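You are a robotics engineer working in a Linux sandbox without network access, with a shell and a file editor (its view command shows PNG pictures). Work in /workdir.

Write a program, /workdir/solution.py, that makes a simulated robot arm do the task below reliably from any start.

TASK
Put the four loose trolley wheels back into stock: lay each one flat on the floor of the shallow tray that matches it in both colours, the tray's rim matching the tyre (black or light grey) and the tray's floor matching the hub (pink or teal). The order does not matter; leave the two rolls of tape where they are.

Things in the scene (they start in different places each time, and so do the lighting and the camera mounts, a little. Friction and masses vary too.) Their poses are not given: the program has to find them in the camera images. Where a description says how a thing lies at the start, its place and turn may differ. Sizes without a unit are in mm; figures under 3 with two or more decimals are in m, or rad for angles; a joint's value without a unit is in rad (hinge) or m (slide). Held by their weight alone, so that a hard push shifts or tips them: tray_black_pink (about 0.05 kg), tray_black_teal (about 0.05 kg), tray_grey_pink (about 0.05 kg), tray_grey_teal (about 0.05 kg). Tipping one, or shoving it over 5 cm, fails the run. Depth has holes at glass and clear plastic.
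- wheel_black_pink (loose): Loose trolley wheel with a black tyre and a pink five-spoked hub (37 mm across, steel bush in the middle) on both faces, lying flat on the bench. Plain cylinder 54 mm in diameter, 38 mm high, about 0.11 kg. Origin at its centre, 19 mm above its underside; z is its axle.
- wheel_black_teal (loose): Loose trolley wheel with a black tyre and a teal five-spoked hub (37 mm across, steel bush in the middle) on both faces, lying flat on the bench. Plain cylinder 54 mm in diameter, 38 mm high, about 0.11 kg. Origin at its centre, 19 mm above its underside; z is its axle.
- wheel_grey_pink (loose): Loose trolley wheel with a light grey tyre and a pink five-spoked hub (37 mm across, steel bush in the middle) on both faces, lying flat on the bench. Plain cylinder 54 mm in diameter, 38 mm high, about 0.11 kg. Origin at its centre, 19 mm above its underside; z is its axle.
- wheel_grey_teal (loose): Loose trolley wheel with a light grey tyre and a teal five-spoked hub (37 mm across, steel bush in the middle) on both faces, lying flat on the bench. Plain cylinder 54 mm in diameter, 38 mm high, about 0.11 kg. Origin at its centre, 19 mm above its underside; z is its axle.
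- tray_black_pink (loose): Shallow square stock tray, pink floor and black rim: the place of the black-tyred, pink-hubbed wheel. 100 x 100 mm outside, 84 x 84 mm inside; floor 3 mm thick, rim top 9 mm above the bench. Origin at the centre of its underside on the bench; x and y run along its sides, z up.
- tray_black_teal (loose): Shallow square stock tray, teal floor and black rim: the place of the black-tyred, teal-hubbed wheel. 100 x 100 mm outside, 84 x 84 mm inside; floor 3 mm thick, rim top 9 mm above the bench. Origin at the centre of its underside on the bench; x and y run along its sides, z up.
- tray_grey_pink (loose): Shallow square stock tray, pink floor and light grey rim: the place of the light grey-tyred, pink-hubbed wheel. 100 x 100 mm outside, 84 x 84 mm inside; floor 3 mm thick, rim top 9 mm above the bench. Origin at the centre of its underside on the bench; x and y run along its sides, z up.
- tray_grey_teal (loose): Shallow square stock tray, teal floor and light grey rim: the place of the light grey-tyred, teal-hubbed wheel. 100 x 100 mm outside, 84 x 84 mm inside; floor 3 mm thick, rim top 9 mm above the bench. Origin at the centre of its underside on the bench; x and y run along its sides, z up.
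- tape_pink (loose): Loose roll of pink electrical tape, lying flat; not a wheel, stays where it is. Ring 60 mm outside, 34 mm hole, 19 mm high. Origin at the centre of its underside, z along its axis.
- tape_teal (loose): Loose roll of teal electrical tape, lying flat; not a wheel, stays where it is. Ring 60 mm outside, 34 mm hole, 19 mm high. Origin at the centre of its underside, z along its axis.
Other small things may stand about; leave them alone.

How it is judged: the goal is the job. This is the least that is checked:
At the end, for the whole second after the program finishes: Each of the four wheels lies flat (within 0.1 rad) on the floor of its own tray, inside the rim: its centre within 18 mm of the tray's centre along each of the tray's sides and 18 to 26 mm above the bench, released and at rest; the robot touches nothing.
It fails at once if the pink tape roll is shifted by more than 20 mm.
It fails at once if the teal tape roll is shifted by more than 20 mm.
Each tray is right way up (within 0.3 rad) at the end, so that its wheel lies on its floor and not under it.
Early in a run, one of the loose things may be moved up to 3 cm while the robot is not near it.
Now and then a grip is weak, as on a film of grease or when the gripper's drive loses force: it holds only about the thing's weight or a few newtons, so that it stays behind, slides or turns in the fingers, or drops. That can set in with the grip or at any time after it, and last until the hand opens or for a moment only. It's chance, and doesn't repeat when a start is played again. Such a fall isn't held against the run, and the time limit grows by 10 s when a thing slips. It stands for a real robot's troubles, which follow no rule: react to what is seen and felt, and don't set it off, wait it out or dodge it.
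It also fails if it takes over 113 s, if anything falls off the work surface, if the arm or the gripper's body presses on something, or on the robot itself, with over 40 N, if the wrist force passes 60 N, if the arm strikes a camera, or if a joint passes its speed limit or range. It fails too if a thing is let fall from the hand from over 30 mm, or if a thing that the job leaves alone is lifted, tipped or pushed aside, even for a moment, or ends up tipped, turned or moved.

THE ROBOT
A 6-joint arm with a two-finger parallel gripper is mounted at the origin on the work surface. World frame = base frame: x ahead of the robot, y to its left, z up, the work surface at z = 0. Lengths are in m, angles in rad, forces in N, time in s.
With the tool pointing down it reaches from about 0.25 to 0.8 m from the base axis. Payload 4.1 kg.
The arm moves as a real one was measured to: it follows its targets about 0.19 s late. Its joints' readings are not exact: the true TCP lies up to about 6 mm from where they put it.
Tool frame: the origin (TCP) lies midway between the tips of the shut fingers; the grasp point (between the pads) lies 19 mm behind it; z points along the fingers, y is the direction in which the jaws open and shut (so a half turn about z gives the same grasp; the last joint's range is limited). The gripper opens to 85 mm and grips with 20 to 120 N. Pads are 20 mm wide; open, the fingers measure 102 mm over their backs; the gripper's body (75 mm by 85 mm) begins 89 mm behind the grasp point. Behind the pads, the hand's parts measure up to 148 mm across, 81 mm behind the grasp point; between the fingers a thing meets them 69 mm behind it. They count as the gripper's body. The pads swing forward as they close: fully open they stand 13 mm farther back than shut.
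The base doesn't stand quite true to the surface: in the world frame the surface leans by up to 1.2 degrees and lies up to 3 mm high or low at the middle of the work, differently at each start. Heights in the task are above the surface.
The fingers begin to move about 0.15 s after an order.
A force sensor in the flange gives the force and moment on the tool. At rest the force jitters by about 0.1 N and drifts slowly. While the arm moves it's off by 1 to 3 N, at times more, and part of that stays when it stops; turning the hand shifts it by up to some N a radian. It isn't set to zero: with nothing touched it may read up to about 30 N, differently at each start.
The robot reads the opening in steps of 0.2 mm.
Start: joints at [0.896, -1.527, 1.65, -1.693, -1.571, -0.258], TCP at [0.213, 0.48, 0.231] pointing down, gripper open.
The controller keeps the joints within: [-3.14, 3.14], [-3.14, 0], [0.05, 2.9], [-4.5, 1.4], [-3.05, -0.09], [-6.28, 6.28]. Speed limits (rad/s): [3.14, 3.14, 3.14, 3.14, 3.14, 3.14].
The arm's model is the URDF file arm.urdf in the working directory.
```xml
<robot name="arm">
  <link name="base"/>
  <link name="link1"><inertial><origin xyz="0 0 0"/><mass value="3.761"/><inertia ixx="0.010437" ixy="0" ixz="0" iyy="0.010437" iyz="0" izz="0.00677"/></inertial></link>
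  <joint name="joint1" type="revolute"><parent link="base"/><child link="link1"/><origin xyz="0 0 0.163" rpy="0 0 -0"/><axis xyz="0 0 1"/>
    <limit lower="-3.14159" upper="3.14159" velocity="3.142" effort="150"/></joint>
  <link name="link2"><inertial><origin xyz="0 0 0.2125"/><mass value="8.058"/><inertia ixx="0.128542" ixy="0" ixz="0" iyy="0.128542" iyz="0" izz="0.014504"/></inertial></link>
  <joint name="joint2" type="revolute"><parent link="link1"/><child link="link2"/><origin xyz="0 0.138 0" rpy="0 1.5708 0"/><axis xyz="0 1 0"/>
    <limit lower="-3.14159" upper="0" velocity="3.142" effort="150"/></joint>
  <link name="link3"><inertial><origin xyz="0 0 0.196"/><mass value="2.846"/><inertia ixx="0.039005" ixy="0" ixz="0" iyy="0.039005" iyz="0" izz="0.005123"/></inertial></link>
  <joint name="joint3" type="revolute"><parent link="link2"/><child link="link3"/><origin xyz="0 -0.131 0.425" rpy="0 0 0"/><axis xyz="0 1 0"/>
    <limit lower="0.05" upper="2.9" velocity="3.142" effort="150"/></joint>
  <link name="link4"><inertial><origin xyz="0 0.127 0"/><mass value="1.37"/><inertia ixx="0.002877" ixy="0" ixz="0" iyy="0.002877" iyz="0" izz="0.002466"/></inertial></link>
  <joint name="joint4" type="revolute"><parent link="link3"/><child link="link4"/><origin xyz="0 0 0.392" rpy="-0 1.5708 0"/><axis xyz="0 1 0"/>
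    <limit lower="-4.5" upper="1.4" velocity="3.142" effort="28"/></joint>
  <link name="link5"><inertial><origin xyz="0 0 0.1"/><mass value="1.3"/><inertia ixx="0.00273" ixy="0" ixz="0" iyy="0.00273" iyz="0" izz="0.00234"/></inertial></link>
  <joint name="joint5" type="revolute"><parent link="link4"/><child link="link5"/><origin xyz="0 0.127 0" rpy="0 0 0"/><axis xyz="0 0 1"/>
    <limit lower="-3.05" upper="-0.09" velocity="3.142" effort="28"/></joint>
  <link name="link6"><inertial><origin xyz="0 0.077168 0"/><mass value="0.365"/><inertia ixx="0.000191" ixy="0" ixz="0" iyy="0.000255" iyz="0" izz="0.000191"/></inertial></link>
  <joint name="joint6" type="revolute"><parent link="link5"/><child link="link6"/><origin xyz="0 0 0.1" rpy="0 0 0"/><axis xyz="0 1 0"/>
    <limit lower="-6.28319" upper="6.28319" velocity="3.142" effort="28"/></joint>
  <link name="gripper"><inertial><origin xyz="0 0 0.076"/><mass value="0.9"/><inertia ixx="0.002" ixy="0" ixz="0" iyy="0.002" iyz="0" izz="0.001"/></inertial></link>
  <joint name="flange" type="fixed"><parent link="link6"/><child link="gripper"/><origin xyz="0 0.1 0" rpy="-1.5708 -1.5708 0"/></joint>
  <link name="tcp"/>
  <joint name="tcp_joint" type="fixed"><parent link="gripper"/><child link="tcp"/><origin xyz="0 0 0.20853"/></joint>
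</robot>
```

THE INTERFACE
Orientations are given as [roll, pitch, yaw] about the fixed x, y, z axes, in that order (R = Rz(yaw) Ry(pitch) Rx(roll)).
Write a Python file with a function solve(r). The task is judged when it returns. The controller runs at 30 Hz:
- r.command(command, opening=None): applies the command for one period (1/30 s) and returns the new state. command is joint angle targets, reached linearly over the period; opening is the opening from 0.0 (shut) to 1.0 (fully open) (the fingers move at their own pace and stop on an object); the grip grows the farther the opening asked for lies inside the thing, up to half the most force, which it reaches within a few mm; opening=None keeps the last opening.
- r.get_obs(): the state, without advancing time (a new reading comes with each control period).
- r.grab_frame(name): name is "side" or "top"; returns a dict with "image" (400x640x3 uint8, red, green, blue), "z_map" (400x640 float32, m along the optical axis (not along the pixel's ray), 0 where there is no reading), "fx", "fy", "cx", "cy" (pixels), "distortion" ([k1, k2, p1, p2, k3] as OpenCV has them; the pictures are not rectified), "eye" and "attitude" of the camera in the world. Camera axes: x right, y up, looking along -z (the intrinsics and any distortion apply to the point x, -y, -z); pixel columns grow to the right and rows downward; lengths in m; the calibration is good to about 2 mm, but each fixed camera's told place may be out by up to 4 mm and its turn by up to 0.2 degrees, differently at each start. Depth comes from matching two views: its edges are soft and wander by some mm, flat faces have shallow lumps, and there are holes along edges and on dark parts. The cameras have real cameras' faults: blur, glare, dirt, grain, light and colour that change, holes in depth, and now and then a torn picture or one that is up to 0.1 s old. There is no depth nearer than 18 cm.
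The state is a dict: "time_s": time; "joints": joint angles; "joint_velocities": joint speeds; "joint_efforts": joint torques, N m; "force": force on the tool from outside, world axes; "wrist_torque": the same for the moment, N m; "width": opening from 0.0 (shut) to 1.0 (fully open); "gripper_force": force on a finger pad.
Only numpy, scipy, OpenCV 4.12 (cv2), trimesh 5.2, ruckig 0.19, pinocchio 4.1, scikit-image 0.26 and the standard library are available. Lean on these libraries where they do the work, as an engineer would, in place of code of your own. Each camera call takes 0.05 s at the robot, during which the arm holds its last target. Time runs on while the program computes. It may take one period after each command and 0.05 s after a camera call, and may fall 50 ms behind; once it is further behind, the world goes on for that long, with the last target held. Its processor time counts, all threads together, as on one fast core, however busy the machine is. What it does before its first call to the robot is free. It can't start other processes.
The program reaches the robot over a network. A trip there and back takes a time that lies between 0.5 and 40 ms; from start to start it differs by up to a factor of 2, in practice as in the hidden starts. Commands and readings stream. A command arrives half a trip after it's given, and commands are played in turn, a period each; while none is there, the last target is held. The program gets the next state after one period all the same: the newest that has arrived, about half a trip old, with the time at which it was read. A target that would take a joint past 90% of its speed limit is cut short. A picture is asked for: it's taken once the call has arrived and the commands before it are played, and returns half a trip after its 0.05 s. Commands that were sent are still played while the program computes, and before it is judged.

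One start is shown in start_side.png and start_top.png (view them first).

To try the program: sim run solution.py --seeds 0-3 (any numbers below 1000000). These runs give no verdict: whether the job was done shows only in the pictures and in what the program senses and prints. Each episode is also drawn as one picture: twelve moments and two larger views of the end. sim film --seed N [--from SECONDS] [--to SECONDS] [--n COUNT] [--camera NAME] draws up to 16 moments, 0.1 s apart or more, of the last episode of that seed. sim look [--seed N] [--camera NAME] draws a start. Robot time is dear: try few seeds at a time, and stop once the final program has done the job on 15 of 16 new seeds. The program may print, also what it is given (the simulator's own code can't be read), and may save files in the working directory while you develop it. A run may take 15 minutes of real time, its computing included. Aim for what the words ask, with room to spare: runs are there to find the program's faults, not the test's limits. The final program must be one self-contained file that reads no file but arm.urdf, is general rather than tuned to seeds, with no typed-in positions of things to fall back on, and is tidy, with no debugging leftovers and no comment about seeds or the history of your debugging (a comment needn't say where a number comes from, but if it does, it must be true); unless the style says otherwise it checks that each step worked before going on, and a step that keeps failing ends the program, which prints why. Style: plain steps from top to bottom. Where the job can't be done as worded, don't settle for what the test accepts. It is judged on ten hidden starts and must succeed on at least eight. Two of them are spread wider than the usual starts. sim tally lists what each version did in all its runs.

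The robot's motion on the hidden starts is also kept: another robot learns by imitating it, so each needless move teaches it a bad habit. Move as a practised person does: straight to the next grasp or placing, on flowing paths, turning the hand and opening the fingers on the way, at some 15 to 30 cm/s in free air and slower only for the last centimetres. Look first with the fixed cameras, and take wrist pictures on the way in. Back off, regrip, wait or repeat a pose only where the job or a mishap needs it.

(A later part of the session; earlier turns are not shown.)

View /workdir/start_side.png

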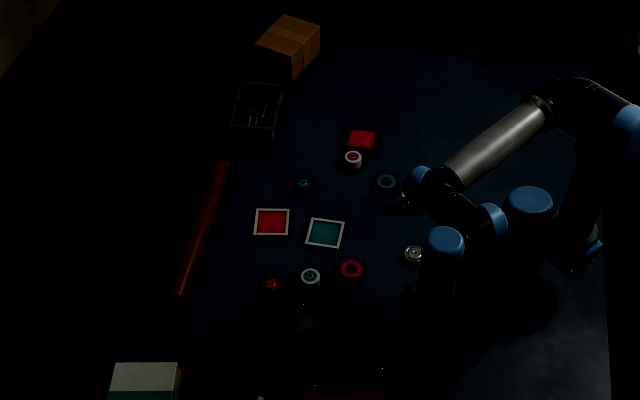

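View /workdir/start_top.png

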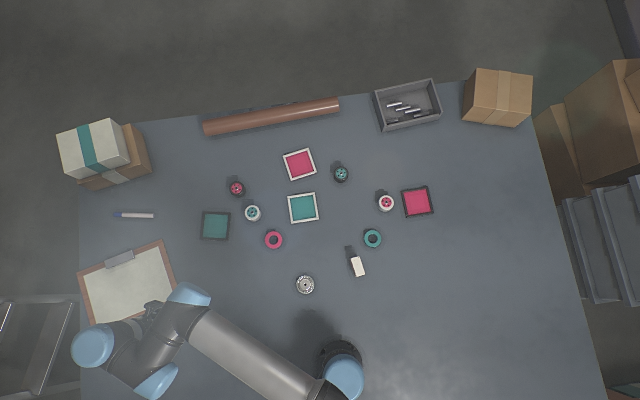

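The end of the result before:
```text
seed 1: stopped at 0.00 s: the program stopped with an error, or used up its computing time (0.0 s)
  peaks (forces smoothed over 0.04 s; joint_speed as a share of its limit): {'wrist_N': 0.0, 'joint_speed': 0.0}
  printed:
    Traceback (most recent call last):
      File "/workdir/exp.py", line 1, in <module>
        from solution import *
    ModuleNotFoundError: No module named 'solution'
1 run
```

```bash
cd /workdir; (cat solution.py; tail -n +2 exp.py) > e1.py; sim run e1.py --seeds 1; cat > pl.py <<'E'
import pickle,numpy as np,sys
from solution import *
log,fr=pickle.load(open(sys.argv[1],"rb"))[:2]
class R_:
    def get_obs(s): return log[0][2]
a=Arm(R_()); fi={f[2]:f[0] for f in fr}; prev=None
lo,hi=(float(sys.argv[2]),float(sys.argv[3])) if len(sys.argv)>2 else (0,999)
st=int(sys.argv[4]) if len(sys.argv)>4 else 1
for i,(q,o,s) in enumerate(log):
    if not lo<=s["time_s"]<=hi: continue
    if i in fi: print("  FRAME",fi[i])
    if i%st: continue
    c=a.pose_at(q); p=a.pose_at(s["joints"]); v=np.linalg.norm(a.pose_at(s["joints"]+.001*s["joint_velocities"])[:3]-p[:3])*1000
    print("%.2f c %.0f %.0f %.1f a %.0f %.0f %.1f v%.2f o%.2f w%.1f g%.0f F %.1f %.1f %.1f"%(s["time_s"],*c[:3]*1000,*p[:3]*1000,v,o,s["width"]*85,s["gripper_force"],*(s["force"]-log[0][2]["force"])))
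E
python3 pl.py data/exp.pkl
```

```text
seed 1: ran (15.37 s, 0.47 s of it while the program computed)
  peaks (forces smoothed over 0.04 s; joint_speed as a share of its limit): {'wrist_N': 49.34, 'joint_speed': 0.23}
  printed:
    t 0.7083 [-0.0173472   0.00412846 -0.001955  ] 220 [ 6.57928024e-05 -3.51792804e-03]
    grey pink wheel [ 0.596 -0.255]
    black pink wheel [0.701 0.047]
    black teal wheel [ 0.556 -0.354]
    grey teal wheel [ 0.415 -0.283]
    black pink tray [0.484 0.141]
    grey pink tray [ 0.511 -0.474]
    grey teal tray [0.442 0.29 ]
    black teal tray [ 0.445 -0.023]
    pink tape [0.658 0.226]
    teal tape [0.593 0.308]
    touch -0.0043076923076923145 48.80893503150773
    [Thing(kind='wheel', colour='pink', xy=array([0.48018771, 0.14275951]), turn=np.float64(0.0), tone='black', seen=True)] [-0.00332109  0.00154908] -0.4168006543434404
seed 1 drawn, picture: /workdir/pics/film_6_1.png
1 run
  FRAME top
0.74 c 213 480 231.1 a 213 480 231.1 v0.00 o1.00 w85.1 g0 F 0.0 0.0 0.0
0.78 c 213 480 231.1 a 213 480 231.1 v0.00 o1.00 w85.1 g0 F -0.1 0.3 -0.7
0.81 c 213 479 230.9 a 213 480 231.2 v0.00 o1.00 w85.1 g0 F -0.0 0.3 -0.2
0.84 c 215 478 230.6 a 213 480 231.1 v0.00 o1.00 w85.1 g0 F 0.1 0.3 0.0
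0.88 c 216 477 230.1 a 213 480 231.1 v0.01 o1.00 w85.1 g0 F -0.6 0.4 -0.3
0.91 c 219 474 229.4 a 213 480 231.0 v0.02 o1.00 w85.1 g0 F -0.3 1.2 -0.4
0.94 c 222 471 228.5 a 214 479 230.9 v0.03 o1.00 w85.1 g0 F -0.9 1.9 -0.1
0.97 c 226 468 227.4 a 214 478 230.6 v0.05 o1.00 w85.1 g0 F -0.6 1.3 -0.3
1.01 c 231 463 226.1 a 216 477 230.2 v0.07 o1.00 w85.1 g0 F -1.4 0.8 0.3
1.04 c 237 459 224.6 a 218 475 229.7 v0.09 o1.00 w85.1 g0 F -1.0 0.6 0.8
1.07 c 243 453 223.0 a 220 473 229.1 v0.12 o1.00 w85.1 g0 F -1.2 2.0 0.1
1.11 c 249 447 221.2 a 224 470 228.2 v0.14 o1.00 w85.1 g0 F -1.4 1.9 -0.6
1.14 c 256 441 219.4 a 227 467 227.2 v0.17 o1.00 w85.1 g0 F -1.8 1.6 -0.8
1.18 c 263 435 217.6 a 232 463 226.0 v0.19 o1.00 w85.1 g0 F -1.7 1.9 -0.9
1.21 c 270 429 215.8 a 237 459 224.7 v0.21 o1.00 w85.1 g0 F -0.5 1.4 -0.9
1.24 c 277 423 214.0 a 243 454 223.2 v0.23 o1.00 w85.1 g0 F -0.5 1.4 -0.8
1.27 c 283 417 212.1 a 248 449 221.7 v0.24 o1.00 w85.1 g0 F -0.1 1.8 0.4
1.31 c 290 411 210.3 a 255 444 220.0 v0.25 o1.00 w85.1 g0 F -0.7 1.8 1.3
1.34 c 297 405 208.5 a 261 438 218.3 v0.26 o1.00 w85.1 g0 F 0.3 0.6 0.6
1.38 c 304 399 206.7 a 267 432 216.6 v0.27 o1.00 w85.1 g0 F 0.3 1.6 0.4
1.41 c 311 393 204.8 a 274 427 214.8 v0.27 o1.00 w85.1 g0 F 0.5 1.0 -0.7
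1.44 c 317 387 203.0 a 281 421 213.1 v0.27 o1.00 w85.1 g0 F 1.4 1.2 -1.1
1.48 c 324 381 201.2 a 287 415 211.3 v0.27 o1.00 w85.1 g0 F 0.8 1.7 0.3
1.51 c 331 375 199.4 a 294 409 209.5 v0.27 o1.00 w85.1 g0 F -0.3 1.1 0.0
1.54 c 338 369 197.5 a 301 403 207.7 v0.28 o1.00 w85.1 g0 F 0.4 1.2 0.0
1.57 c 345 363 195.7 a 307 397 205.8 v0.28 o1.00 w85.1 g0 F -0.2 1.8 -1.4
1.61 c 351 357 193.9 a 314 391 204.0 v0.28 o1.00 w85.1 g0 F -0.8 2.6 -1.5
1.64 c 358 351 192.0 a 321 385 202.2 v0.28 o1.00 w85.1 g0 F -1.1 2.6 -0.6
1.68 c 365 345 190.2 a 328 379 200.4 v0.28 o1.00 w85.1 g0 F -1.1 1.4 -0.4
1.71 c 372 339 188.4 a 335 373 198.6 v0.28 o1.00 w85.1 g0 F -0.7 0.3 -0.9
1.74 c 379 333 186.6 a 341 367 196.7 v0.28 o1.00 w85.1 g0 F -1.2 0.8 -0.9
1.77 c 385 327 184.7 a 348 361 194.9 v0.28 o1.00 w85.1 g0 F -1.0 1.4 -0.6
1.81 c 392 321 182.9 a 355 355 193.1 v0.28 o1.00 w85.1 g0 F -0.8 1.9 0.3
1.84 c 399 315 181.1 a 362 349 191.2 v0.28 o1.00 w85.1 g0 F 0.0 1.4 1.0
1.88 c 406 309 179.3 a 369 343 189.4 v0.28 o1.00 w85.1 g0 F 0.4 1.6 0.9
1.91 c 412 303 177.4 a 375 337 187.6 v0.28 o1.00 w85.1 g0 F 0.6 1.0 0.8
1.94 c 419 296 175.6 a 382 331 185.8 v0.28 o1.00 w85.1 g0 F 1.5 2.1 -0.4
1.98 c 426 290 173.8 a 389 325 184.0 v0.28 o1.00 w85.1 g0 F -0.1 1.3 -0.0
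2.01 c 433 284 172.0 a 396 319 182.1 v0.28 o1.00 w85.1 g0 F 0.3 0.7 -1.0
2.04 c 440 278 170.1 a 402 313 180.3 v0.28 o1.00 w85.1 g0 F -1.0 1.4 -0.1
2.08 c 446 272 168.3 a 409 307 178.5 v0.28 o1.00 w85.1 g0 F 0.7 0.9 -0.7
2.11 c 453 266 166.5 a 416 301 176.7 v0.28 o1.00 w85.1 g0 F -0.3 1.3 -0.4
2.14 c 460 260 164.7 a 423 295 174.9 v0.28 o1.00 w85.1 g0 F -0.3 2.6 -0.8
2.17 c 467 254 162.8 a 430 289 173.1 v0.28 o1.00 w85.1 g0 F 1.1 2.2 -0.8
2.21 c 474 248 161.0 a 436 282 171.2 v0.28 o1.00 w85.1 g0 F 1.2 2.0 -0.7
2.24 c 480 242 159.2 a 443 276 169.4 v0.28 o1.00 w85.1 g0 F 1.4 1.7 -0.6
2.27 c 487 236 157.4 a 450 270 167.6 v0.28 o1.00 w85.1 g0 F 0.9 1.1 0.6
2.31 c 494 230 155.5 a 457 264 165.8 v0.28 o1.00 w85.1 g0 F 0.7 1.0 0.3
2.34 c 501 224 153.7 a 464 258 164.0 v0.28 o1.00 w85.1 g0 F -0.1 1.8 -0.2
2.38 c 508 218 151.9 a 470 252 162.2 v0.28 o1.00 w85.1 g0 F 0.1 1.7 0.4
2.41 c 514 212 150.1 a 477 246 160.4 v0.28 o1.00 w85.1 g0 F -0.1 0.8 0.1
2.44 c 521 206 148.2 a 484 240 158.5 v0.28 o1.00 w85.1 g0 F -0.7 0.9 -0.3
2.48 c 528 200 146.4 a 491 234 156.7 v0.28 o1.00 w85.1 g0 F 0.1 0.8 -0.9
2.51 c 535 194 144.6 a 498 228 154.9 v0.28 o1.00 w85.1 g0 F -0.7 2.1 -0.1
2.54 c 542 188 142.8 a 504 222 153.1 v0.28 o1.00 w85.1 g0 F -0.2 1.6 -0.2
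2.58 c 548 182 140.9 a 511 216 151.3 v0.28 o1.00 w85.1 g0 F -0.0 2.1 -0.8
2.61 c 555 176 139.1 a 518 210 149.5 v0.28 o1.00 w85.1 g0 F -0.4 1.3 0.6
2.64 c 562 170 137.3 a 525 204 147.7 v0.28 o1.00 w85.1 g0 F 0.6 1.1 0.4
2.67 c 569 164 135.4 a 532 198 145.8 v0.28 o1.00 w85.1 g0 F 0.6 0.8 0.3
2.71 c 576 158 133.6 a 538 192 144.0 v0.28 o1.00 w85.1 g0 F 0.1 0.1 0.3
2.74 c 582 152 131.8 a 545 186 142.2 v0.28 o1.00 w85.1 g0 F -0.4 -0.0 0.7
2.77 c 589 146 130.0 a 552 180 140.4 v0.28 o1.00 w85.1 g0 F -1.0 0.9 0.7
2.81 c 596 140 128.1 a 559 174 138.6 v0.28 o1.00 w85.1 g0 F -0.0 0.5 0.9
2.84 c 603 134 126.3 a 566 168 136.8 v0.28 o1.00 w85.1 g0 F 0.2 0.6 -0.0
2.88 c 610 128 124.5 a 572 162 135.0 v0.28 o1.00 w85.1 g0 F -0.2 1.8 -0.6
  FRAME top
2.97 c 616 121 122.7 a 590 146 130.1 v0.24 o1.00 w85.1 g0 F 0.4 -0.1 -0.3
3.00 c 623 115 120.8 a 596 141 128.5 v0.20 o1.00 w85.1 g0 F -0.5 -0.2 -0.8
3.03 c 630 109 119.0 a 600 136 127.2 v0.19 o1.00 w85.1 g0 F 0.8 1.2 -0.5
3.07 c 637 103 117.2 a 605 132 125.9 v0.21 o1.00 w85.1 g0 F -1.4 1.2 -0.2
3.10 c 644 97 115.4 a 610 127 124.5 v0.22 o1.00 w85.1 g0 F -1.0 1.2 -0.5
3.13 c 650 91 113.5 a 616 123 123.1 v0.24 o1.00 w85.1 g0 F -1.3 1.4 0.8
3.17 c 657 85 111.7 a 622 117 121.6 v0.25 o1.00 w85.1 g0 F -0.7 0.9 -0.1
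3.20 c 664 79 109.9 a 628 112 120.0 v0.26 o1.00 w85.1 g0 F 0.9 1.1 -0.9
3.23 c 670 73 108.1 a 635 106 118.3 v0.26 o1.00 w85.1 g0 F 0.5 1.2 -1.7
3.27 c 677 68 106.5 a 641 101 116.6 v0.27 o1.00 w85.1 g0 F -0.5 1.1 -0.7
3.30 c 682 63 105.0 a 648 95 114.8 v0.27 o1.00 w85.1 g0 F -0.7 0.7 -0.8
3.33 c 687 59 103.7 a 654 89 113.1 v0.26 o1.00 w85.1 g0 F -1.0 0.9 -1.5
3.37 c 691 55 102.7 a 660 83 111.4 v0.26 o1.00 w85.1 g0 F -0.6 0.9 -0.7
3.40 c 694 52 101.8 a 667 78 109.7 v0.24 o1.00 w85.1 g0 F 0.5 -0.3 0.1
3.43 c 697 50 101.1 a 672 73 108.1 v0.23 o1.00 w85.1 g0 F 1.0 0.2 0.1
3.47 c 699 48 100.5 a 677 68 106.6 v0.21 o1.00 w85.1 g0 F 0.8 0.3 -0.3
3.50 c 700 47 100.2 a 682 64 105.3 v0.18 o1.00 w85.1 g0 F 0.7 0.8 -1.8
3.53 c 701 47 100.1 a 686 60 104.1 v0.16 o1.00 w85.1 g0 F -0.5 0.5 -1.3
3.57 c 701 47 100.0 a 690 57 103.1 v0.13 o1.00 w85.1 g0 F 0.1 -0.1 -1.5
3.60 c 701 47 100.0 a 692 54 102.2 v0.10 o1.00 w85.1 g0 F 1.0 -0.0 -1.7
  FRAME side
3.69 c 701 47 100.0 a 697 50 100.9 v0.05 o1.00 w85.1 g0 F -0.1 0.1 -1.3
3.73 c 701 47 100.0 a 698 49 100.6 v0.03 o1.00 w85.1 g0 F 0.7 1.1 -1.3
3.76 c 701 47 100.0 a 699 48 100.4 v0.02 o1.00 w85.1 g0 F 0.2 1.1 -1.7
3.79 c 701 47 100.0 a 700 48 100.2 v0.02 o1.00 w85.1 g0 F 0.2 1.6 -1.2
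3.83 c 701 47 99.7 a 700 47 100.1 v0.01 o1.00 w85.1 g0 F -0.0 1.4 -1.6
3.86 c 701 47 98.8 a 700 47 100.1 v0.01 o1.00 w85.1 g0 F -0.1 1.6 -1.0
3.89 c 701 47 97.3 a 700 47 100.0 v0.01 o1.00 w85.1 g0 F -0.1 1.2 -0.6
3.92 c 701 47 94.8 a 701 47 99.8 v0.01 o1.00 w85.1 g0 F -0.1 1.1 -0.3
3.96 c 701 47 91.6 a 701 47 99.5 v0.01 o1.00 w85.1 g0 F -0.5 1.4 -0.3
3.99 c 701 47 87.9 a 701 47 98.8 v0.03 o1.00 w85.1 g0 F -0.8 1.1 0.0
4.03 c 701 47 83.9 a 701 47 97.6 v0.04 o1.00 w85.1 g0 F -1.4 0.8 0.0
4.06 c 701 47 80.0 a 701 47 95.8 v0.06 o1.00 w85.1 g0 F 0.3 1.3 0.1
4.09 c 701 47 76.0 a 701 47 93.6 v0.07 o1.00 w85.1 g0 F 0.3 1.2 -0.6
4.12 c 701 47 72.1 a 701 47 91.0 v0.09 o1.00 w85.1 g0 F 0.0 0.1 0.1
4.16 c 701 47 68.2 a 701 47 87.9 v0.10 o1.00 w85.1 g0 F 0.3 0.7 0.6
4.19 c 701 47 64.2 a 701 47 84.6 v0.10 o1.00 w85.1 g0 F -0.1 -0.1 0.0
4.22 c 701 47 60.3 a 701 47 81.1 v0.11 o1.00 w85.1 g0 F 0.5 0.3 -0.7
4.26 c 701 47 56.3 a 701 47 77.5 v0.11 o1.00 w85.1 g0 F 0.4 -0.3 0.3
4.29 c 701 47 52.4 a 701 47 73.8 v0.11 o1.00 w85.1 g0 F 0.1 1.2 0.3
4.33 c 701 47 48.4 a 701 47 70.0 v0.12 o1.00 w85.1 g0 F -0.2 0.7 -0.1
4.36 c 701 47 44.5 a 701 47 66.1 v0.12 o1.00 w85.1 g0 F 0.6 0.8 0.0
4.39 c 701 47 40.5 a 701 47 62.3 v0.12 o1.00 w85.1 g0 F -0.2 0.3 0.5
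4.42 c 701 47 36.6 a 701 47 58.4 v0.12 o1.00 w85.1 g0 F 0.1 -0.8 0.5
4.46 c 701 47 32.7 a 701 47 54.5 v0.12 o1.00 w85.1 g0 F 0.1 0.1 0.5
4.49 c 701 47 28.7 a 701 47 50.5 v0.12 o1.00 w85.1 g0 F 0.5 1.0 0.2
4.53 c 701 47 24.8 a 701 47 46.6 v0.12 o1.00 w85.1 g0 F 1.3 1.1 -0.3
4.56 c 701 47 20.8 a 701 47 42.7 v0.12 o1.00 w85.1 g0 F 0.6 1.0 0.3
4.59 c 701 47 16.9 a 701 47 38.7 v0.12 o1.00 w85.1 g0 F -0.1 0.2 0.3
4.62 c 701 47 13.2 a 701 47 34.8 v0.12 o1.00 w85.1 g0 F 1.0 0.1 0.3
4.66 c 701 47 10.0 a 701 47 30.9 v0.12 o1.00 w85.1 g0 F 0.6 0.1 -0.5
4.69 c 701 47 7.5 a 701 47 26.9 v0.12 o1.00 w85.1 g0 F 0.6 -0.0 -0.6
4.72 c 701 47 5.9 a 701 47 23.1 v0.11 o1.00 w85.1 g0 F 0.5 0.6 -0.1
4.76 c 701 47 5.1 a 701 47 19.5 v0.11 o1.00 w85.1 g0 F 0.7 0.2 0.1
4.79 c 701 47 4.8 a 701 47 16.2 v0.09 o1.00 w85.1 g0 F 0.2 0.6 -0.1
4.83 c 701 47 4.8 a 701 47 13.4 v0.08 o1.00 w85.1 g0 F 0.6 1.1 -0.6
4.86 c 701 47 4.8 a 701 47 11.0 v0.06 o1.00 w85.1 g0 F 0.6 0.6 -0.2
4.89 c 701 47 4.8 a 701 47 9.3 v0.05 o1.00 w85.1 g0 F 0.4 0.5 -0.2
4.92 c 701 47 4.8 a 701 47 7.9 v0.03 o1.00 w85.1 g0 F -0.2 0.4 -0.8
4.96 c 701 47 4.8 a 701 47 7.0 v0.02 o1.00 w85.1 g0 F -0.3 -0.2 -0.6
4.99 c 701 47 4.8 a 701 47 6.3 v0.02 o1.00 w85.1 g0 F -0.0 -0.3 -0.2
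5.03 c 701 47 4.8 a 701 47 5.8 v0.01 o1.00 w85.1 g0 F 0.2 0.2 -0.1
5.06 c 701 47 4.8 a 701 47 5.5 v0.01 o1.00 w85.1 g0 F 0.2 0.5 0.3
5.09 c 701 47 4.8 a 701 47 5.3 v0.01 o1.00 w85.1 g0 F 0.0 0.4 0.2
5.12 c 701 47 4.8 a 701 47 5.1 v0.00 o1.00 w85.1 g0 F 0.4 0.5 0.5
5.16 c 701 47 4.8 a 701 47 5.0 v0.00 o0.62 w85.1 g0 F 0.4 0.4 0.2
5.19 c 701 47 4.8 a 701 47 4.9 v0.00 o0.62 w85.1 g0 F 0.2 0.6 0.7
5.22 c 701 47 4.8 a 701 47 4.9 v0.00 o0.62 w85.1 g0 F 0.3 0.7 0.4
5.26 c 701 47 4.8 a 701 47 4.8 v0.00 o0.62 w85.1 g0 F 0.2 0.9 0.6
5.29 c 701 47 4.8 a 701 47 4.8 v0.00 o0.62 w84.6 g0 F 0.1 0.8 0.4
5.33 c 701 47 4.8 a 701 47 4.8 v0.00 o0.62 w80.4 g0 F 0.2 0.6 0.5
5.36 c 701 47 4.8 a 701 47 4.8 v0.00 o0.62 w75.5 g0 F 0.3 1.0 0.2
5.39 c 701 47 4.8 a 701 47 4.8 v0.00 o0.62 w70.3 g0 F 0.3 0.9 0.1
5.42 c 701 47 4.8 a 701 47 4.8 v0.01 o0.62 w65.4 g1 F 0.6 0.7 0.7
5.46 c 701 47 4.8 a 701 47 4.8 v0.00 o0.62 w60.5 g0 F 0.2 0.7 0.1
5.49 c 701 47 4.8 a 701 47 4.8 v0.00 o0.62 w55.6 g0 F 0.4 0.8 0.0
5.53 c 701 47 4.8 a 701 47 4.8 v0.01 o0.62 w53.1 g11 F -0.0 0.7 4.6
5.56 c 701 47 4.8 a 701 47 5.0 v0.00 o0.62 w52.9 g14 F 0.4 0.8 2.3
5.59 c 701 47 4.8 a 701 47 5.0 v0.00 o0.62 w52.9 g14 F 0.3 0.9 2.3
5.62 c 701 47 4.8 a 701 47 5.0 v0.00 o0.62 w52.9 g14 F 0.3 0.9 2.4
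5.66 c 701 47 4.8 a 701 47 5.0 v0.00 o0.62 w52.9 g14 F -0.1 0.9 2.7
5.69 c 701 47 4.8 a 701 47 5.0 v0.00 o0.62 w52.9 g14 F 0.2 0.6 2.5
5.72 c 701 47 4.8 a 701 47 5.0 v0.00 o0.62 w52.9 g14 F 0.1 0.8 2.6
5.76 c 701 47 4.8 a 701 47 5.0 v0.00 o0.62 w52.9 g14 F 0.1 1.0 2.2
5.79 c 701 47 4.8 a 701 47 5.0 v0.00 o0.62 w52.9 g14 F 0.1 0.7 2.2
5.83 c 701 47 4.8 a 701 47 5.0 v0.00 o0.62 w52.9 g14 F 0.4 0.4 2.7
5.86 c 701 47 4.8 a 701 47 5.0 v0.00 o0.62 w52.9 g14 F 0.3 0.8 2.1
5.89 c 701 47 4.8 a 701 47 5.0 v0.00 o0.62 w52.9 g14 F -0.0 0.9 2.2
5.92 c 701 47 4.8 a 701 47 5.0 v0.00 o0.62 w52.9 g14 F 0.1 0.8 2.2
5.96 c 701 47 4.8 a 701 47 5.0 v0.00 o0.62 w52.9 g14 F 0.4 0.9 2.5
5.99 c 701 47 4.8 a 701 47 5.0 v0.00 o0.62 w52.9 g14 F -0.3 0.9 2.3
6.03 c 701 47 4.8 a 701 47 5.0 v0.00 o0.62 w52.9 g14 F -0.0 0.8 2.0
6.06 c 701 47 4.8 a 701 47 5.0 v0.00 o0.62 w52.9 g14 F 0.1 0.7 2.1
6.09 c 701 47 4.8 a 701 47 5.0 v0.00 o0.62 w52.9 g14 F 0.1 1.0 2.2
6.12 c 701 47 4.8 a 701 47 5.0 v0.00 o0.62 w52.9 g14 F 0.4 0.9 2.3
6.16 c 701 47 4.8 a 701 47 5.0 v0.00 o0.60 w52.9 g14 F 0.5 0.7 2.3
6.19 c 701 47 4.8 a 701 47 5.0 v0.00 o0.60 w52.9 g14 F 0.3 0.7 2.2
6.22 c 701 47 4.8 a 701 47 5.0 v0.00 o0.60 w52.9 g14 F 0.5 1.0 2.4
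6.26 c 701 47 4.8 a 701 47 5.0 v0.00 o0.60 w52.9 g14 F -0.0 1.0 2.1
6.29 c 701 47 4.8 a 701 47 5.0 v0.02 o0.60 w52.6 g23 F -1.3 1.0 13.9
6.33 c 701 47 4.8 a 701 47 5.3 v0.00 o0.60 w51.9 g38 F -0.3 0.9 5.8
6.36 c 701 47 4.8 a 701 47 5.3 v0.00 o0.60 w51.6 g38 F -0.1 1.0 5.2
6.39 c 701 47 4.8 a 701 47 5.3 v0.00 o0.60 w51.6 g38 F -0.4 0.8 5.4
6.42 c 701 47 4.8 a 701 47 5.3 v0.00 o0.60 w51.6 g38 F -0.0 1.0 5.4
6.46 c 701 47 4.8 a 701 47 5.3 v0.00 o0.60 w51.6 g38 F -0.8 1.0 5.4
6.49 c 701 47 4.8 a 701 47 5.3 v0.00 o0.60 w51.6 g38 F -0.6 0.9 5.0
6.53 c 701 47 4.8 a 701 47 5.3 v0.00 o0.60 w51.6 g38 F -0.1 0.5 5.1
6.56 c 701 47 4.8 a 701 47 5.3 v0.00 o0.60 w51.6 g38 F -0.1 0.4 5.2
6.59 c 701 47 4.8 a 701 47 5.3 v0.00 o0.60 w51.6 g38 F -0.2 0.9 5.1
6.62 c 701 47 4.8 a 701 47 5.3 v0.00 o0.60 w51.6 g38 F -0.3 1.4 5.4
6.66 c 701 47 4.8 a 701 47 5.3 v0.00 o0.58 w51.6 g38 F -0.6 0.8 5.0
6.69 c 701 47 4.8 a 701 47 5.3 v0.00 o0.58 w51.6 g38 F -0.3 1.1 5.5
6.72 c 701 47 4.8 a 701 47 5.3 v0.00 o0.58 w51.6 g38 F -0.2 0.6 5.6
6.76 c 701 47 4.8 a 701 47 5.3 v0.00 o0.58 w51.6 g38 F -0.4 1.1 5.4
6.79 c 701 47 4.8 a 701 47 5.3 v0.01 o0.58 w51.4 g48 F -1.7 0.7 16.4
6.83 c 701 47 4.8 a 701 47 5.5 v0.00 o0.58 w50.6 g62 F -0.6 1.1 8.1
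6.86 c 701 47 4.8 a 701 47 5.5 v0.00 o0.58 w50.6 g62 F -0.3 1.4 7.6
6.89 c 701 47 4.8 a 701 47 5.5 v0.00 o0.58 w50.6 g62 F -0.6 0.9 7.7
6.92 c 701 47 4.8 a 701 47 5.5 v0.00 o0.58 w50.6 g62 F -0.3 1.2 7.6
6.96 c 701 47 4.8 a 701 47 5.5 v0.00 o0.58 w50.6 g62 F -0.5 1.3 7.6
6.99 c 701 47 4.8 a 701 47 5.5 v0.00 o0.58 w50.6 g62 F -0.4 1.2 7.4
7.03 c 701 47 4.8 a 701 47 5.5 v0.00 o0.58 w50.6 g62 F -0.7 1.2 7.7
7.06 c 701 47 4.8 a 701 47 5.5 v0.00 o0.58 w50.6 g62 F -0.5 1.3 7.5
7.09 c 701 47 4.8 a 701 47 5.5 v0.00 o0.58 w50.6 g62 F -0.3 1.0 7.6
7.12 c 701 47 4.8 a 701 47 5.5 v0.00 o0.58 w50.6 g62 F -0.2 1.1 7.9
7.16 c 701 47 4.8 a 701 47 5.5 v0.00 o0.56 w50.6 g62 F -0.2 1.0 7.1
7.19 c 701 47 4.8 a 701 47 5.5 v0.00 o0.56 w50.6 g62 F -0.9 1.1 7.9
7.22 c 701 47 4.8 a 701 47 5.5 v0.00 o0.56 w50.6 g62 F -0.2 1.0 7.7
7.26 c 701 47 4.8 a 701 47 5.5 v0.00 o0.56 w50.6 g62 F -0.4 1.1 7.6
7.29 c 701 47 4.8 a 701 47 5.5 v0.00 o0.56 w50.6 g62 F -0.2 0.9 7.7
7.33 c 701 47 4.8 a 701 47 5.5 v0.00 o0.56 w50.6 g62 F -0.1 1.0 7.6
7.36 c 701 47 4.8 a 701 47 5.5 v0.00 o0.56 w50.6 g62 F -0.5 0.9 7.8
7.39 c 701 47 4.8 a 701 47 5.5 v0.00 o0.56 w50.6 g62 F -0.4 1.0 7.6
7.42 c 701 47 4.8 a 701 47 5.5 v0.00 o0.56 w50.6 g62 F -0.6 0.9 7.5
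7.46 c 701 47 4.8 a 701 47 5.5 v0.00 o0.56 w50.6 g62 F -0.2 0.8 7.9
7.49 c 701 47 4.8 a 701 47 5.5 v0.00 o0.56 w50.6 g62 F -0.3 1.1 7.4
7.53 c 701 47 4.8 a 701 47 5.5 v0.00 o0.56 w50.6 g62 F -0.4 1.3 7.3
7.56 c 701 47 4.8 a 701 47 5.5 v0.00 o0.56 w50.6 g62 F -0.2 0.9 7.6
7.59 c 701 47 4.8 a 701 47 5.5 v0.00 o0.56 w50.6 g62 F -0.4 0.9 7.6
7.62 c 701 47 4.8 a 701 47 5.5 v0.00 o0.56 w50.6 g62 F -0.1 1.4 7.5
7.66 c 701 47 4.8 a 701 47 5.5 v0.00 o0.56 w50.6 g62 F -0.9 1.1 8.0
7.69 c 701 47 5.1 a 701 47 5.5 v0.00 o0.56 w50.6 g62 F -0.5 1.0 7.3
7.72 c 701 47 5.9 a 701 47 5.5 v0.00 o0.56 w50.6 g62 F -0.0 1.0 7.1
7.76 c 701 47 7.4 a 701 47 5.6 v0.00 o0.56 w50.6 g62 F 0.4 0.7 5.7
7.79 c 701 47 10.0 a 701 47 5.6 v0.00 o0.56 w50.6 g62 F 1.0 0.7 2.7
7.83 c 701 47 13.4 a 701 47 5.7 v0.01 o0.56 w50.6 g62 F 0.2 1.4 -0.7
7.86 c 701 47 17.8 a 701 47 6.1 v0.02 o0.56 w50.6 g62 F 0.3 0.6 -1.9
7.89 c 701 47 23.2 a 701 47 7.2 v0.04 o0.56 w50.6 g62 F 0.5 0.5 -2.2
7.92 c 701 47 29.5 a 701 47 8.9 v0.06 o0.56 w50.6 g62 F -0.3 -0.0 -2.1
7.96 c 701 47 36.4 a 701 47 11.4 v0.09 o0.56 w50.6 g62 F 1.0 0.4 -2.2
7.99 c 701 47 43.7 a 701 47 14.7 v0.11 o0.56 w50.6 g62 F 0.5 0.8 -1.2
8.03 c 701 47 51.1 a 701 47 18.8 v0.14 o0.56 w50.6 g62 F -0.3 1.5 -2.4
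8.06 c 701 47 58.4 a 701 47 23.7 v0.16 o0.56 w50.6 g62 F -0.9 2.3 -2.2
8.09 c 701 47 65.3 a 701 47 29.2 v0.17 o0.56 w50.6 g62 F -0.0 0.7 -1.9
8.12 c 701 47 71.5 a 701 47 35.2 v0.19 o0.56 w50.6 g62 F 1.2 0.6 -2.1
8.16 c 701 47 76.9 a 701 47 41.6 v0.19 o0.56 w50.6 g62 F 1.5 0.7 -2.3
8.19 c 701 47 81.3 a 701 47 48.0 v0.20 o0.56 w50.6 g62 F 0.1 1.8 -2.3
8.22 c 701 47 84.8 a 701 47 54.5 v0.19 o0.56 w50.6 g62 F -0.2 1.1 -1.7
8.26 c 701 47 87.3 a 701 47 60.6 v0.18 o0.56 w50.6 g62 F -0.5 -0.2 -1.1
8.29 c 701 47 88.9 a 701 47 66.3 v0.16 o0.56 w50.6 g62 F -0.6 0.6 0.3
8.32 c 701 47 89.7 a 701 47 71.4 v0.14 o0.56 w50.6 g62 F 0.1 1.1 -0.7
8.36 c 701 47 90.0 a 701 47 75.8 v0.12 o0.56 w50.6 g62 F -0.4 -0.1 -0.8
8.39 c 701 47 90.0 a 701 47 79.5 v0.10 o0.56 w50.6 g62 F 0.1 0.6 -0.5
8.43 c 701 47 90.0 a 701 47 82.3 v0.08 o0.56 w50.6 g62 F -0.2 0.4 -1.1
8.46 c 701 47 90.0 a 701 47 84.5 v0.06 o0.56 w50.6 g62 F -0.1 0.7 -1.1
8.49 c 700 47 90.0 a 701 47 86.1 v0.04 o0.56 w50.6 g62 F 0.7 0.7 -1.1
8.53 c 698 48 90.0 a 701 47 87.2 v0.03 o0.56 w50.6 g62 F 0.1 0.8 -1.5
8.56 c 696 49 90.0 a 701 47 88.0 v0.02 o0.56 w50.6 g62 F 0.1 0.3 -1.3
8.59 c 693 50 90.0 a 700 47 88.6 v0.02 o0.56 w50.6 g62 F 0.6 0.5 -1.4
8.62 c 689 52 90.0 a 700 47 88.9 v0.03 o0.56 w50.6 g62 F 1.1 0.5 -1.1
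8.66 c 684 54 90.0 a 698 48 89.2 v0.05 o0.56 w50.6 g62 F 0.5 0.2 -1.7
8.69 c 678 57 90.0 a 697 48 89.4 v0.07 o0.56 w50.6 g62 F 0.9 -0.1 -1.7
8.72 c 671 60 90.0 a 694 49 89.5 v0.09 o0.56 w50.6 g62 F 1.5 0.2 -1.9
8.76 c 663 63 90.0 a 691 51 89.6 v0.11 o0.56 w50.6 g62 F 1.9 0.2 -1.5
8.79 c 655 66 90.0 a 687 52 89.7 v0.14 o0.56 w50.6 g62 F 1.7 0.4 -1.4
8.82 c 647 70 90.0 a 683 54 89.7 v0.17 o0.56 w50.6 g62 F 1.2 -1.1 -1.2
8.86 c 639 74 90.0 a 677 57 89.8 v0.19 o0.56 w50.6 g62 F 1.1 -0.7 -0.5
8.89 c 630 77 90.0 a 671 60 89.9 v0.21 o0.56 w50.6 g62 F 0.8 -0.6 -1.8
8.93 c 622 81 90.0 a 664 63 90.0 v0.23 o0.56 w50.6 g62 F 0.4 0.5 -2.1
8.96 c 613 85 90.0 a 657 66 90.0 v0.24 o0.56 w50.6 g62 F -0.1 0.7 -1.8
8.99 c 605 88 90.0 a 650 69 90.1 v0.25 o0.56 w50.6 g62 F 0.9 0.2 -1.7
9.03 c 596 92 90.0 a 642 72 90.2 v0.26 o0.56 w50.6 g62 F 0.6 -0.8 -2.0
  FRAME top
9.12 c 588 96 90.0 a 620 82 90.3 v0.23 o0.56 w50.6 g62 F -1.5 0.8 -0.7
9.15 c 580 99 90.0 a 614 85 90.4 v0.19 o0.56 w50.6 g62 F 0.4 0.7 -0.3
9.18 c 571 103 90.0 a 608 87 90.4 v0.19 o0.56 w50.6 g62 F 1.3 0.8 -1.0
9.22 c 563 107 90.0 a 602 90 90.4 v0.20 o0.56 w50.6 g62 F 1.3 0.4 -0.6
9.25 c 554 110 90.0 a 596 93 90.3 v0.22 o0.56 w50.6 g62 F 1.7 0.6 -0.9
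9.28 c 546 114 90.0 a 589 96 90.3 v0.23 o0.56 w50.6 g62 F 1.4 1.0 -0.8
9.32 c 537 118 90.0 a 582 99 90.3 v0.24 o0.56 w50.6 g62 F 0.9 0.5 -1.4
9.35 c 529 121 90.0 a 574 102 90.3 v0.25 o0.56 w50.6 g62 F 0.3 -0.3 -1.1
9.38 c 521 125 90.0 a 566 106 90.3 v0.26 o0.56 w50.6 g62 F -0.7 0.2 -1.7
9.42 c 513 128 90.0 a 558 109 90.4 v0.26 o0.56 w50.6 g62 F 0.4 0.7 -1.7
9.45 c 507 131 90.0 a 550 113 90.4 v0.27 o0.56 w50.6 g62 F 0.2 1.0 -1.3
9.48 c 501 134 90.0 a 542 116 90.4 v0.26 o0.56 w50.6 g62 F 0.4 0.7 -1.6
9.52 c 496 136 90.0 a 534 120 90.4 v0.25 o0.56 w50.6 g62 F -0.4 1.1 -1.1
9.55 c 492 138 90.0 a 526 123 90.4 v0.24 o0.56 w50.6 g62 F 0.7 1.6 -0.9
9.58 c 488 139 90.0 a 519 126 90.4 v0.22 o0.56 w50.6 g62 F -0.9 2.0 -0.2
9.62 c 486 140 90.0 a 513 129 90.4 v0.20 o0.56 w50.6 g62 F -0.8 1.1 -0.6
9.65 c 485 141 90.0 a 507 131 90.3 v0.18 o0.56 w50.6 g62 F 0.3 0.2 -1.0
9.68 c 484 141 90.0 a 502 134 90.3 v0.15 o0.56 w50.6 g62 F 0.2 0.6 -1.1
9.72 c 484 141 90.0 a 498 135 90.3 v0.13 o0.56 w50.6 g62 F -0.5 1.0 -0.8
9.75 c 484 141 90.0 a 494 137 90.2 v0.10 o0.56 w50.6 g62 F -0.8 1.0 -0.1
9.78 c 484 141 90.0 a 491 138 90.2 v0.08 o0.56 w50.6 g62 F -0.8 0.0 -0.9
9.82 c 484 141 89.7 a 489 139 90.2 v0.06 o0.56 w50.6 g62 F -0.1 0.7 -0.8
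9.85 c 484 141 88.9 a 487 140 90.1 v0.04 o0.56 w50.6 g62 F -0.5 0.4 -1.1
9.88 c 484 141 87.4 a 486 140 90.0 v0.03 o0.56 w50.6 g62 F -0.2 0.4 -1.4
9.92 c 484 141 85.0 a 486 140 89.9 v0.02 o0.56 w50.6 g62 F -0.5 0.4 -1.5
9.95 c 484 141 81.9 a 485 141 89.5 v0.02 o0.56 w50.6 g62 F -0.3 0.3 -1.4
9.98 c 484 141 78.2 a 485 141 88.8 v0.03 o0.56 w50.6 g62 F 0.1 0.7 -1.2
10.02 c 484 141 74.4 a 484 141 87.6 v0.04 o0.56 w50.6 g62 F 0.1 0.9 -1.0
10.05 c 484 141 70.5 a 484 141 85.9 v0.06 o0.56 w50.6 g62 F 1.1 0.9 0.4
10.08 c 484 141 66.6 a 484 141 83.7 v0.07 o0.56 w50.6 g62 F 1.4 0.3 -0.1
10.12 c 484 141 62.7 a 484 141 81.1 v0.08 o0.56 w50.6 g62 F 0.3 0.4 -0.2
10.15 c 484 141 58.8 a 484 141 78.1 v0.09 o0.56 w50.6 g62 F 0.8 0.5 0.5
10.18 c 484 141 55.0 a 484 141 74.9 v0.10 o0.56 w50.6 g62 F 0.9 1.2 0.2
10.22 c 484 141 51.1 a 484 141 71.5 v0.10 o0.56 w50.6 g62 F 0.9 -0.3 -0.9
10.25 c 484 141 47.2 a 484 141 67.9 v0.11 o0.56 w50.6 g62 F 0.2 0.5 -0.6
10.28 c 484 141 43.3 a 484 141 64.2 v0.11 o0.56 w50.6 g62 F 1.0 0.0 -0.6
10.32 c 484 141 39.4 a 484 141 60.5 v0.11 o0.56 w50.6 g62 F 0.8 -0.0 -0.5
10.35 c 484 141 35.5 a 484 141 56.7 v0.11 o0.56 w50.6 g62 F 0.3 -0.2 -0.3
10.38 c 484 141 31.7 a 484 141 52.9 v0.12 o0.56 w50.6 g62 F 0.5 0.5 -0.5
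10.42 c 484 141 28.1 a 484 141 49.1 v0.12 o0.56 w50.6 g62 F 0.2 0.9 -1.2
10.45 c 484 141 24.9 a 484 141 45.2 v0.11 o0.56 w50.6 g62 F 0.5 1.1 0.4
10.48 c 484 141 22.5 a 484 141 41.4 v0.11 o0.56 w50.6 g62 F 1.1 0.7 -0.2
10.52 c 484 141 21.0 a 484 141 37.7 v0.11 o0.56 w50.6 g62 F 0.7 -0.0 -1.3
10.55 c 484 141 20.2 a 484 141 34.2 v0.10 o0.56 w50.6 g62 F 0.2 0.1 -2.0
10.58 c 484 141 20.0 a 484 141 31.0 v0.09 o0.56 w50.6 g62 F 0.6 1.0 -1.9
10.62 c 484 141 19.9 a 483 141 28.2 v0.07 o0.56 w50.6 g62 F 1.2 0.6 -2.1
10.65 c 484 141 19.9 a 483 141 26.0 v0.06 o0.56 w50.6 g62 F 0.3 0.6 -1.6
10.68 c 484 141 19.9 a 483 141 24.3 v0.04 o0.56 w50.6 g62 F -0.2 -0.1 -1.4
10.72 c 484 141 19.9 a 483 141 23.1 v0.03 o0.56 w50.6 g62 F -0.0 0.2 -1.2
10.75 c 484 141 19.9 a 483 141 22.1 v0.02 o0.56 w50.6 g62 F 0.6 0.6 -1.4
10.78 c 484 141 19.9 a 483 141 21.4 v0.02 o0.56 w50.6 g62 F 0.6 1.0 -1.3
10.82 c 484 141 19.9 a 483 141 20.9 v0.01 o0.56 w50.6 g62 F 0.5 0.8 -1.0
10.85 c 484 141 19.9 a 483 141 20.6 v0.01 o0.56 w50.6 g62 F 0.4 0.9 -0.8
10.88 c 484 141 19.9 a 483 141 20.4 v0.01 o0.56 w50.6 g62 F 1.2 0.4 -0.7
10.92 c 484 141 19.9 a 483 141 20.2 v0.00 o0.56 w50.6 g62 F 0.9 0.7 -1.1
10.95 c 484 141 19.9 a 483 141 20.1 v0.00 o0.56 w50.6 g62 F 0.8 0.8 -0.8
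10.98 c 484 141 19.4 a 483 141 20.0 v0.00 o0.56 w50.6 g62 F 0.7 0.6 -0.9
11.02 c 484 141 18.9 a 483 141 20.0 v0.00 o0.56 w50.6 g62 F 0.8 0.8 -0.8
11.05 c 484 141 18.4 a 483 141 19.9 v0.00 o0.56 w50.6 g62 F 0.7 0.9 -0.8
11.08 c 484 141 17.9 a 483 141 19.7 v0.01 o0.56 w50.6 g62 F 0.4 0.9 -0.2
11.12 c 484 141 17.4 a 483 141 19.5 v0.01 o0.56 w50.6 g62 F 0.7 0.6 -0.9
11.15 c 484 141 16.8 a 483 141 19.1 v0.01 o0.56 w50.6 g62 F 0.8 0.5 -1.5
11.18 c 484 141 16.3 a 483 141 18.8 v0.01 o0.56 w50.6 g62 F 0.7 0.6 -0.8
11.22 c 484 141 15.8 a 483 141 18.4 v0.01 o0.56 w50.6 g62 F 0.6 0.6 -0.4
11.25 c 484 141 15.3 a 483 141 17.9 v0.01 o0.56 w50.6 g62 F 0.5 0.3 -0.9
11.28 c 484 141 14.8 a 483 141 17.5 v0.01 o0.56 w50.6 g62 F 0.6 -0.0 -0.9
11.32 c 484 141 14.3 a 483 141 17.0 v0.01 o0.56 w50.6 g62 F 0.6 0.7 -0.7
11.35 c 484 141 13.8 a 483 141 16.5 v0.02 o0.56 w50.6 g62 F 0.8 0.6 -1.3
11.38 c 484 141 13.2 a 483 141 16.0 v0.02 o0.56 w50.6 g62 F 1.0 0.5 -0.7
11.42 c 484 141 12.7 a 483 141 15.5 v0.01 o0.56 w50.6 g62 F 0.6 0.4 -1.0
11.45 c 484 141 12.2 a 483 141 15.0 v0.02 o0.56 w50.6 g62 F 0.7 0.1 -0.9
11.48 c 484 141 11.7 a 483 141 14.5 v0.02 o0.56 w50.6 g62 F 0.7 0.1 -0.7
11.52 c 484 141 11.2 a 483 141 14.0 v0.02 o0.56 w50.6 g62 F 0.9 0.0 -0.6
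11.55 c 484 141 10.7 a 483 141 13.5 v0.01 o0.56 w50.6 g62 F 0.8 0.5 -0.6
11.58 c 484 141 10.2 a 483 141 12.9 v0.02 o0.56 w50.6 g62 F 1.0 0.5 -0.9
11.62 c 484 141 9.7 a 483 141 12.4 v0.02 o0.56 w50.6 g62 F -0.1 0.5 -1.3
11.65 c 484 141 9.1 a 483 141 11.9 v0.01 o0.56 w50.6 g62 F 0.5 0.2 -1.1
11.68 c 484 141 8.6 a 483 141 11.4 v0.02 o0.56 w50.6 g62 F 0.2 -0.3 -1.4
11.72 c 484 141 8.1 a 483 141 10.9 v0.01 o0.56 w50.6 g63 F -0.2 -0.3 1.5
11.75 c 484 141 7.6 a 484 141 10.7 v0.01 o0.56 w50.6 g64 F -2.2 0.7 16.8
11.78 c 484 141 7.6 a 484 141 10.6 v0.01 o0.56 w50.6 g65 F -3.2 0.2 23.1
11.82 c 484 141 7.6 a 485 141 10.5 v0.01 o0.56 w50.6 g65 F -4.4 0.1 30.6
11.85 c 484 141 7.6 a 485 141 10.5 v0.01 o0.56 w50.6 g66 F -5.3 -0.3 36.4
11.88 c 484 141 7.6 a 485 141 10.5 v0.01 o0.56 w50.6 g66 F -5.6 0.1 39.3
11.92 c 484 141 7.6 a 485 141 10.4 v0.01 o0.56 w50.6 g66 F -6.2 0.2 41.8
11.95 c 484 141 7.6 a 485 141 10.4 v0.00 o0.56 w50.6 g66 F -6.2 -0.3 43.6
11.98 c 484 141 7.6 a 486 141 10.4 v0.00 o0.56 w50.6 g66 F -5.9 -0.3 44.4
12.02 c 484 141 7.6 a 486 141 10.4 v0.00 o0.56 w50.6 g67 F -6.1 -0.2 45.5
12.05 c 484 141 7.6 a 486 141 10.4 v0.00 o0.56 w50.6 g67 F -6.5 -0.3 46.1
12.08 c 484 141 7.6 a 486 141 10.4 v0.00 o0.56 w50.6 g67 F -6.8 -0.6 47.0
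12.12 c 484 141 7.6 a 486 141 10.4 v0.00 o0.56 w50.6 g67 F -7.3 -0.4 47.8
12.15 c 484 141 7.6 a 486 141 10.4 v0.00 o0.56 w50.6 g67 F -7.6 -0.3 47.7
12.18 c 484 141 7.6 a 486 141 10.4 v0.00 o1.00 w50.6 g67 F -7.6 -0.5 48.0
12.22 c 484 141 7.6 a 486 141 10.4 v0.00 o1.00 w50.6 g67 F -7.4 -0.3 48.3
12.25 c 484 141 7.6 a 486 141 10.4 v0.00 o1.00 w50.6 g67 F -7.4 -0.3 48.4
12.28 c 484 141 7.6 a 486 141 10.4 v0.00 o1.00 w50.6 g67 F -7.5 -0.4 48.4
12.32 c 484 141 7.6 a 486 141 10.4 v0.02 o1.00 w51.1 g52 F -0.9 0.2 28.1
12.35 c 484 141 7.6 a 485 141 9.6 v0.06 o1.00 w55.3 g0 F 0.5 -0.2 -0.7
12.38 c 484 141 7.6 a 484 141 8.5 v0.03 o1.00 w60.2 g0 F -0.1 0.1 -1.3
12.42 c 484 141 7.6 a 484 141 8.0 v0.01 o1.00 w65.1 g0 F -0.1 -0.0 0.1
12.45 c 484 141 7.6 a 484 141 7.8 v0.00 o1.00 w70.3 g0 F 0.1 0.2 0.5
12.48 c 484 141 7.6 a 484 141 7.7 v0.00 o1.00 w75.2 g0 F -0.2 0.4 0.6
12.52 c 484 141 7.6 a 484 141 7.7 v0.00 o1.00 w80.1 g0 F -0.1 0.7 0.8
12.55 c 484 141 7.6 a 484 141 7.6 v0.00 o1.00 w84.3 g0 F 0.1 0.5 0.6
12.58 c 484 141 7.6 a 484 141 7.6 v0.00 o1.00 w84.8 g0 F 0.2 0.7 0.1
12.62 c 484 141 7.6 a 484 141 7.6 v0.00 o1.00 w85.1 g0 F 0.3 0.5 0.7
12.65 c 484 141 7.6 a 484 141 7.6 v0.00 o1.00 w85.1 g0 F 0.1 0.8 0.7
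12.68 c 484 141 7.6 a 484 141 7.6 v0.00 o1.00 w85.1 g0 F 0.2 0.5 0.5
12.72 c 484 141 7.6 a 484 141 7.6 v0.00 o1.00 w85.1 g0 F -0.1 0.7 0.6
12.75 c 484 141 7.6 a 484 141 7.6 v0.00 o1.00 w85.1 g0 F -0.1 0.5 0.3
12.78 c 484 141 7.6 a 484 141 7.6 v0.00 o1.00 w85.1 g0 F -0.1 0.8 0.5
12.82 c 484 141 7.6 a 484 141 7.6 v0.00 o1.00 w85.1 g0 F 0.2 0.7 0.5
12.85 c 484 141 7.6 a 484 141 7.6 v0.00 o1.00 w85.1 g0 F 0.3 0.9 0.8
12.88 c 484 141 7.6 a 484 141 7.6 v0.00 o1.00 w85.1 g0 F 0.2 0.5 0.6
12.92 c 484 141 7.6 a 484 141 7.6 v0.00 o1.00 w85.1 g0 F -0.3 0.6 0.8
12.95 c 484 141 7.6 a 484 141 7.6 v0.00 o1.00 w85.1 g0 F -0.3 0.8 1.1
12.98 c 484 141 7.6 a 484 141 7.6 v0.00 o1.00 w85.1 g0 F 0.2 0.7 0.3
13.02 c 484 141 7.9 a 484 141 7.6 v0.00 o1.00 w85.1 g0 F 0.1 0.4 0.4
13.05 c 484 141 8.7 a 484 141 7.6 v0.00 o1.00 w85.1 g0 F -0.2 0.6 0.6
13.08 c 484 141 10.2 a 483 141 7.7 v0.00 o1.00 w85.1 g0 F -0.1 0.8 0.5
13.12 c 484 141 12.7 a 483 141 7.8 v0.01 o1.00 w85.1 g0 F 0.2 0.7 0.2
13.15 c 484 141 16.0 a 483 141 8.1 v0.02 o1.00 w85.1 g0 F -0.3 0.5 0.1
13.18 c 484 141 20.4 a 483 141 8.8 v0.03 o1.00 w85.1 g0 F -0.1 0.8 -0.4
13.22 c 484 141 25.6 a 483 141 10.0 v0.04 o1.00 w85.1 g0 F 0.6 0.2 -0.1
13.25 c 484 141 31.8 a 483 141 11.8 v0.06 o1.00 w85.1 g0 F 1.1 1.6 -0.8
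13.28 c 484 141 39.0 a 483 141 14.3 v0.09 o1.00 w85.1 g0 F 1.0 1.6 -1.3
13.32 c 484 141 46.8 a 483 141 17.5 v0.11 o1.00 w85.1 g0 F 0.8 1.6 -1.4
13.35 c 484 141 55.2 a 483 141 21.6 v0.13 o1.00 w85.1 g0 F 1.0 0.5 -1.5
13.38 c 484 141 63.8 a 483 141 26.5 v0.16 o1.00 w85.1 g0 F 0.1 1.1 -1.9
13.42 c 484 141 72.4 a 483 141 32.2 v0.18 o1.00 w85.1 g0 F -0.1 0.3 -1.8
13.45 c 484 141 80.8 a 484 141 38.6 v0.20 o1.00 w85.1 g0 F -0.1 -0.3 -0.6
13.48 c 484 141 88.6 a 484 141 45.6 v0.22 o1.00 w85.1 g0 F -0.5 0.0 -1.2
13.52 c 484 141 95.8 a 484 141 53.0 v0.23 o1.00 w85.1 g0 F 0.3 0.7 -1.5
13.55 c 484 141 102.0 a 484 141 60.6 v0.23 o1.00 w85.1 g0 F 0.4 1.3 -0.5
13.58 c 484 141 107.3 a 484 141 68.3 v0.23 o1.00 w85.1 g0 F -1.0 0.2 -0.6
13.62 c 484 141 111.6 a 484 141 75.8 v0.22 o1.00 w85.1 g0 F -0.5 0.2 -0.9
13.65 c 484 141 115.0 a 484 141 83.0 v0.21 o1.00 w85.1 g0 F 1.3 0.7 -0.7
13.68 c 484 141 117.4 a 484 141 89.7 v0.19 o1.00 w85.1 g0 F 0.7 0.3 -0.5
13.72 c 484 141 118.9 a 484 141 95.7 v0.17 o1.00 w85.1 g0 F -0.6 0.4 -0.7
13.75 c 484 141 119.7 a 484 141 101.0 v0.15 o1.00 w85.1 g0 F 1.2 0.5 0.3
13.78 c 484 141 120.0 a 484 141 105.5 v0.12 o1.00 w85.1 g0 F 0.1 0.1 -0.1
13.82 c 484 141 120.0 a 484 141 109.3 v0.10 o1.00 w85.1 g0 F 1.3 -0.0 -0.6
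13.85 c 484 141 120.0 a 484 141 112.2 v0.08 o1.00 w85.1 g0 F 0.3 1.3 -0.8
13.88 c 484 141 120.0 a 484 141 114.4 v0.06 o1.00 w85.1 g0 F 0.3 0.3 -0.3
13.92 c 484 141 120.0 a 484 141 116.0 v0.04 o1.00 w85.1 g0 F -0.2 1.0 -0.6
13.95 c 484 141 120.0 a 484 141 117.2 v0.03 o1.00 w85.1 g0 F -0.3 0.8 -0.7
13.98 c 484 141 120.0 a 484 141 118.0 v0.02 o1.00 w85.1 g0 F 0.1 1.0 -0.1
14.02 c 484 141 120.0 a 484 141 118.6 v0.01 o1.00 w85.1 g0 F 0.4 0.5 -1.0
```

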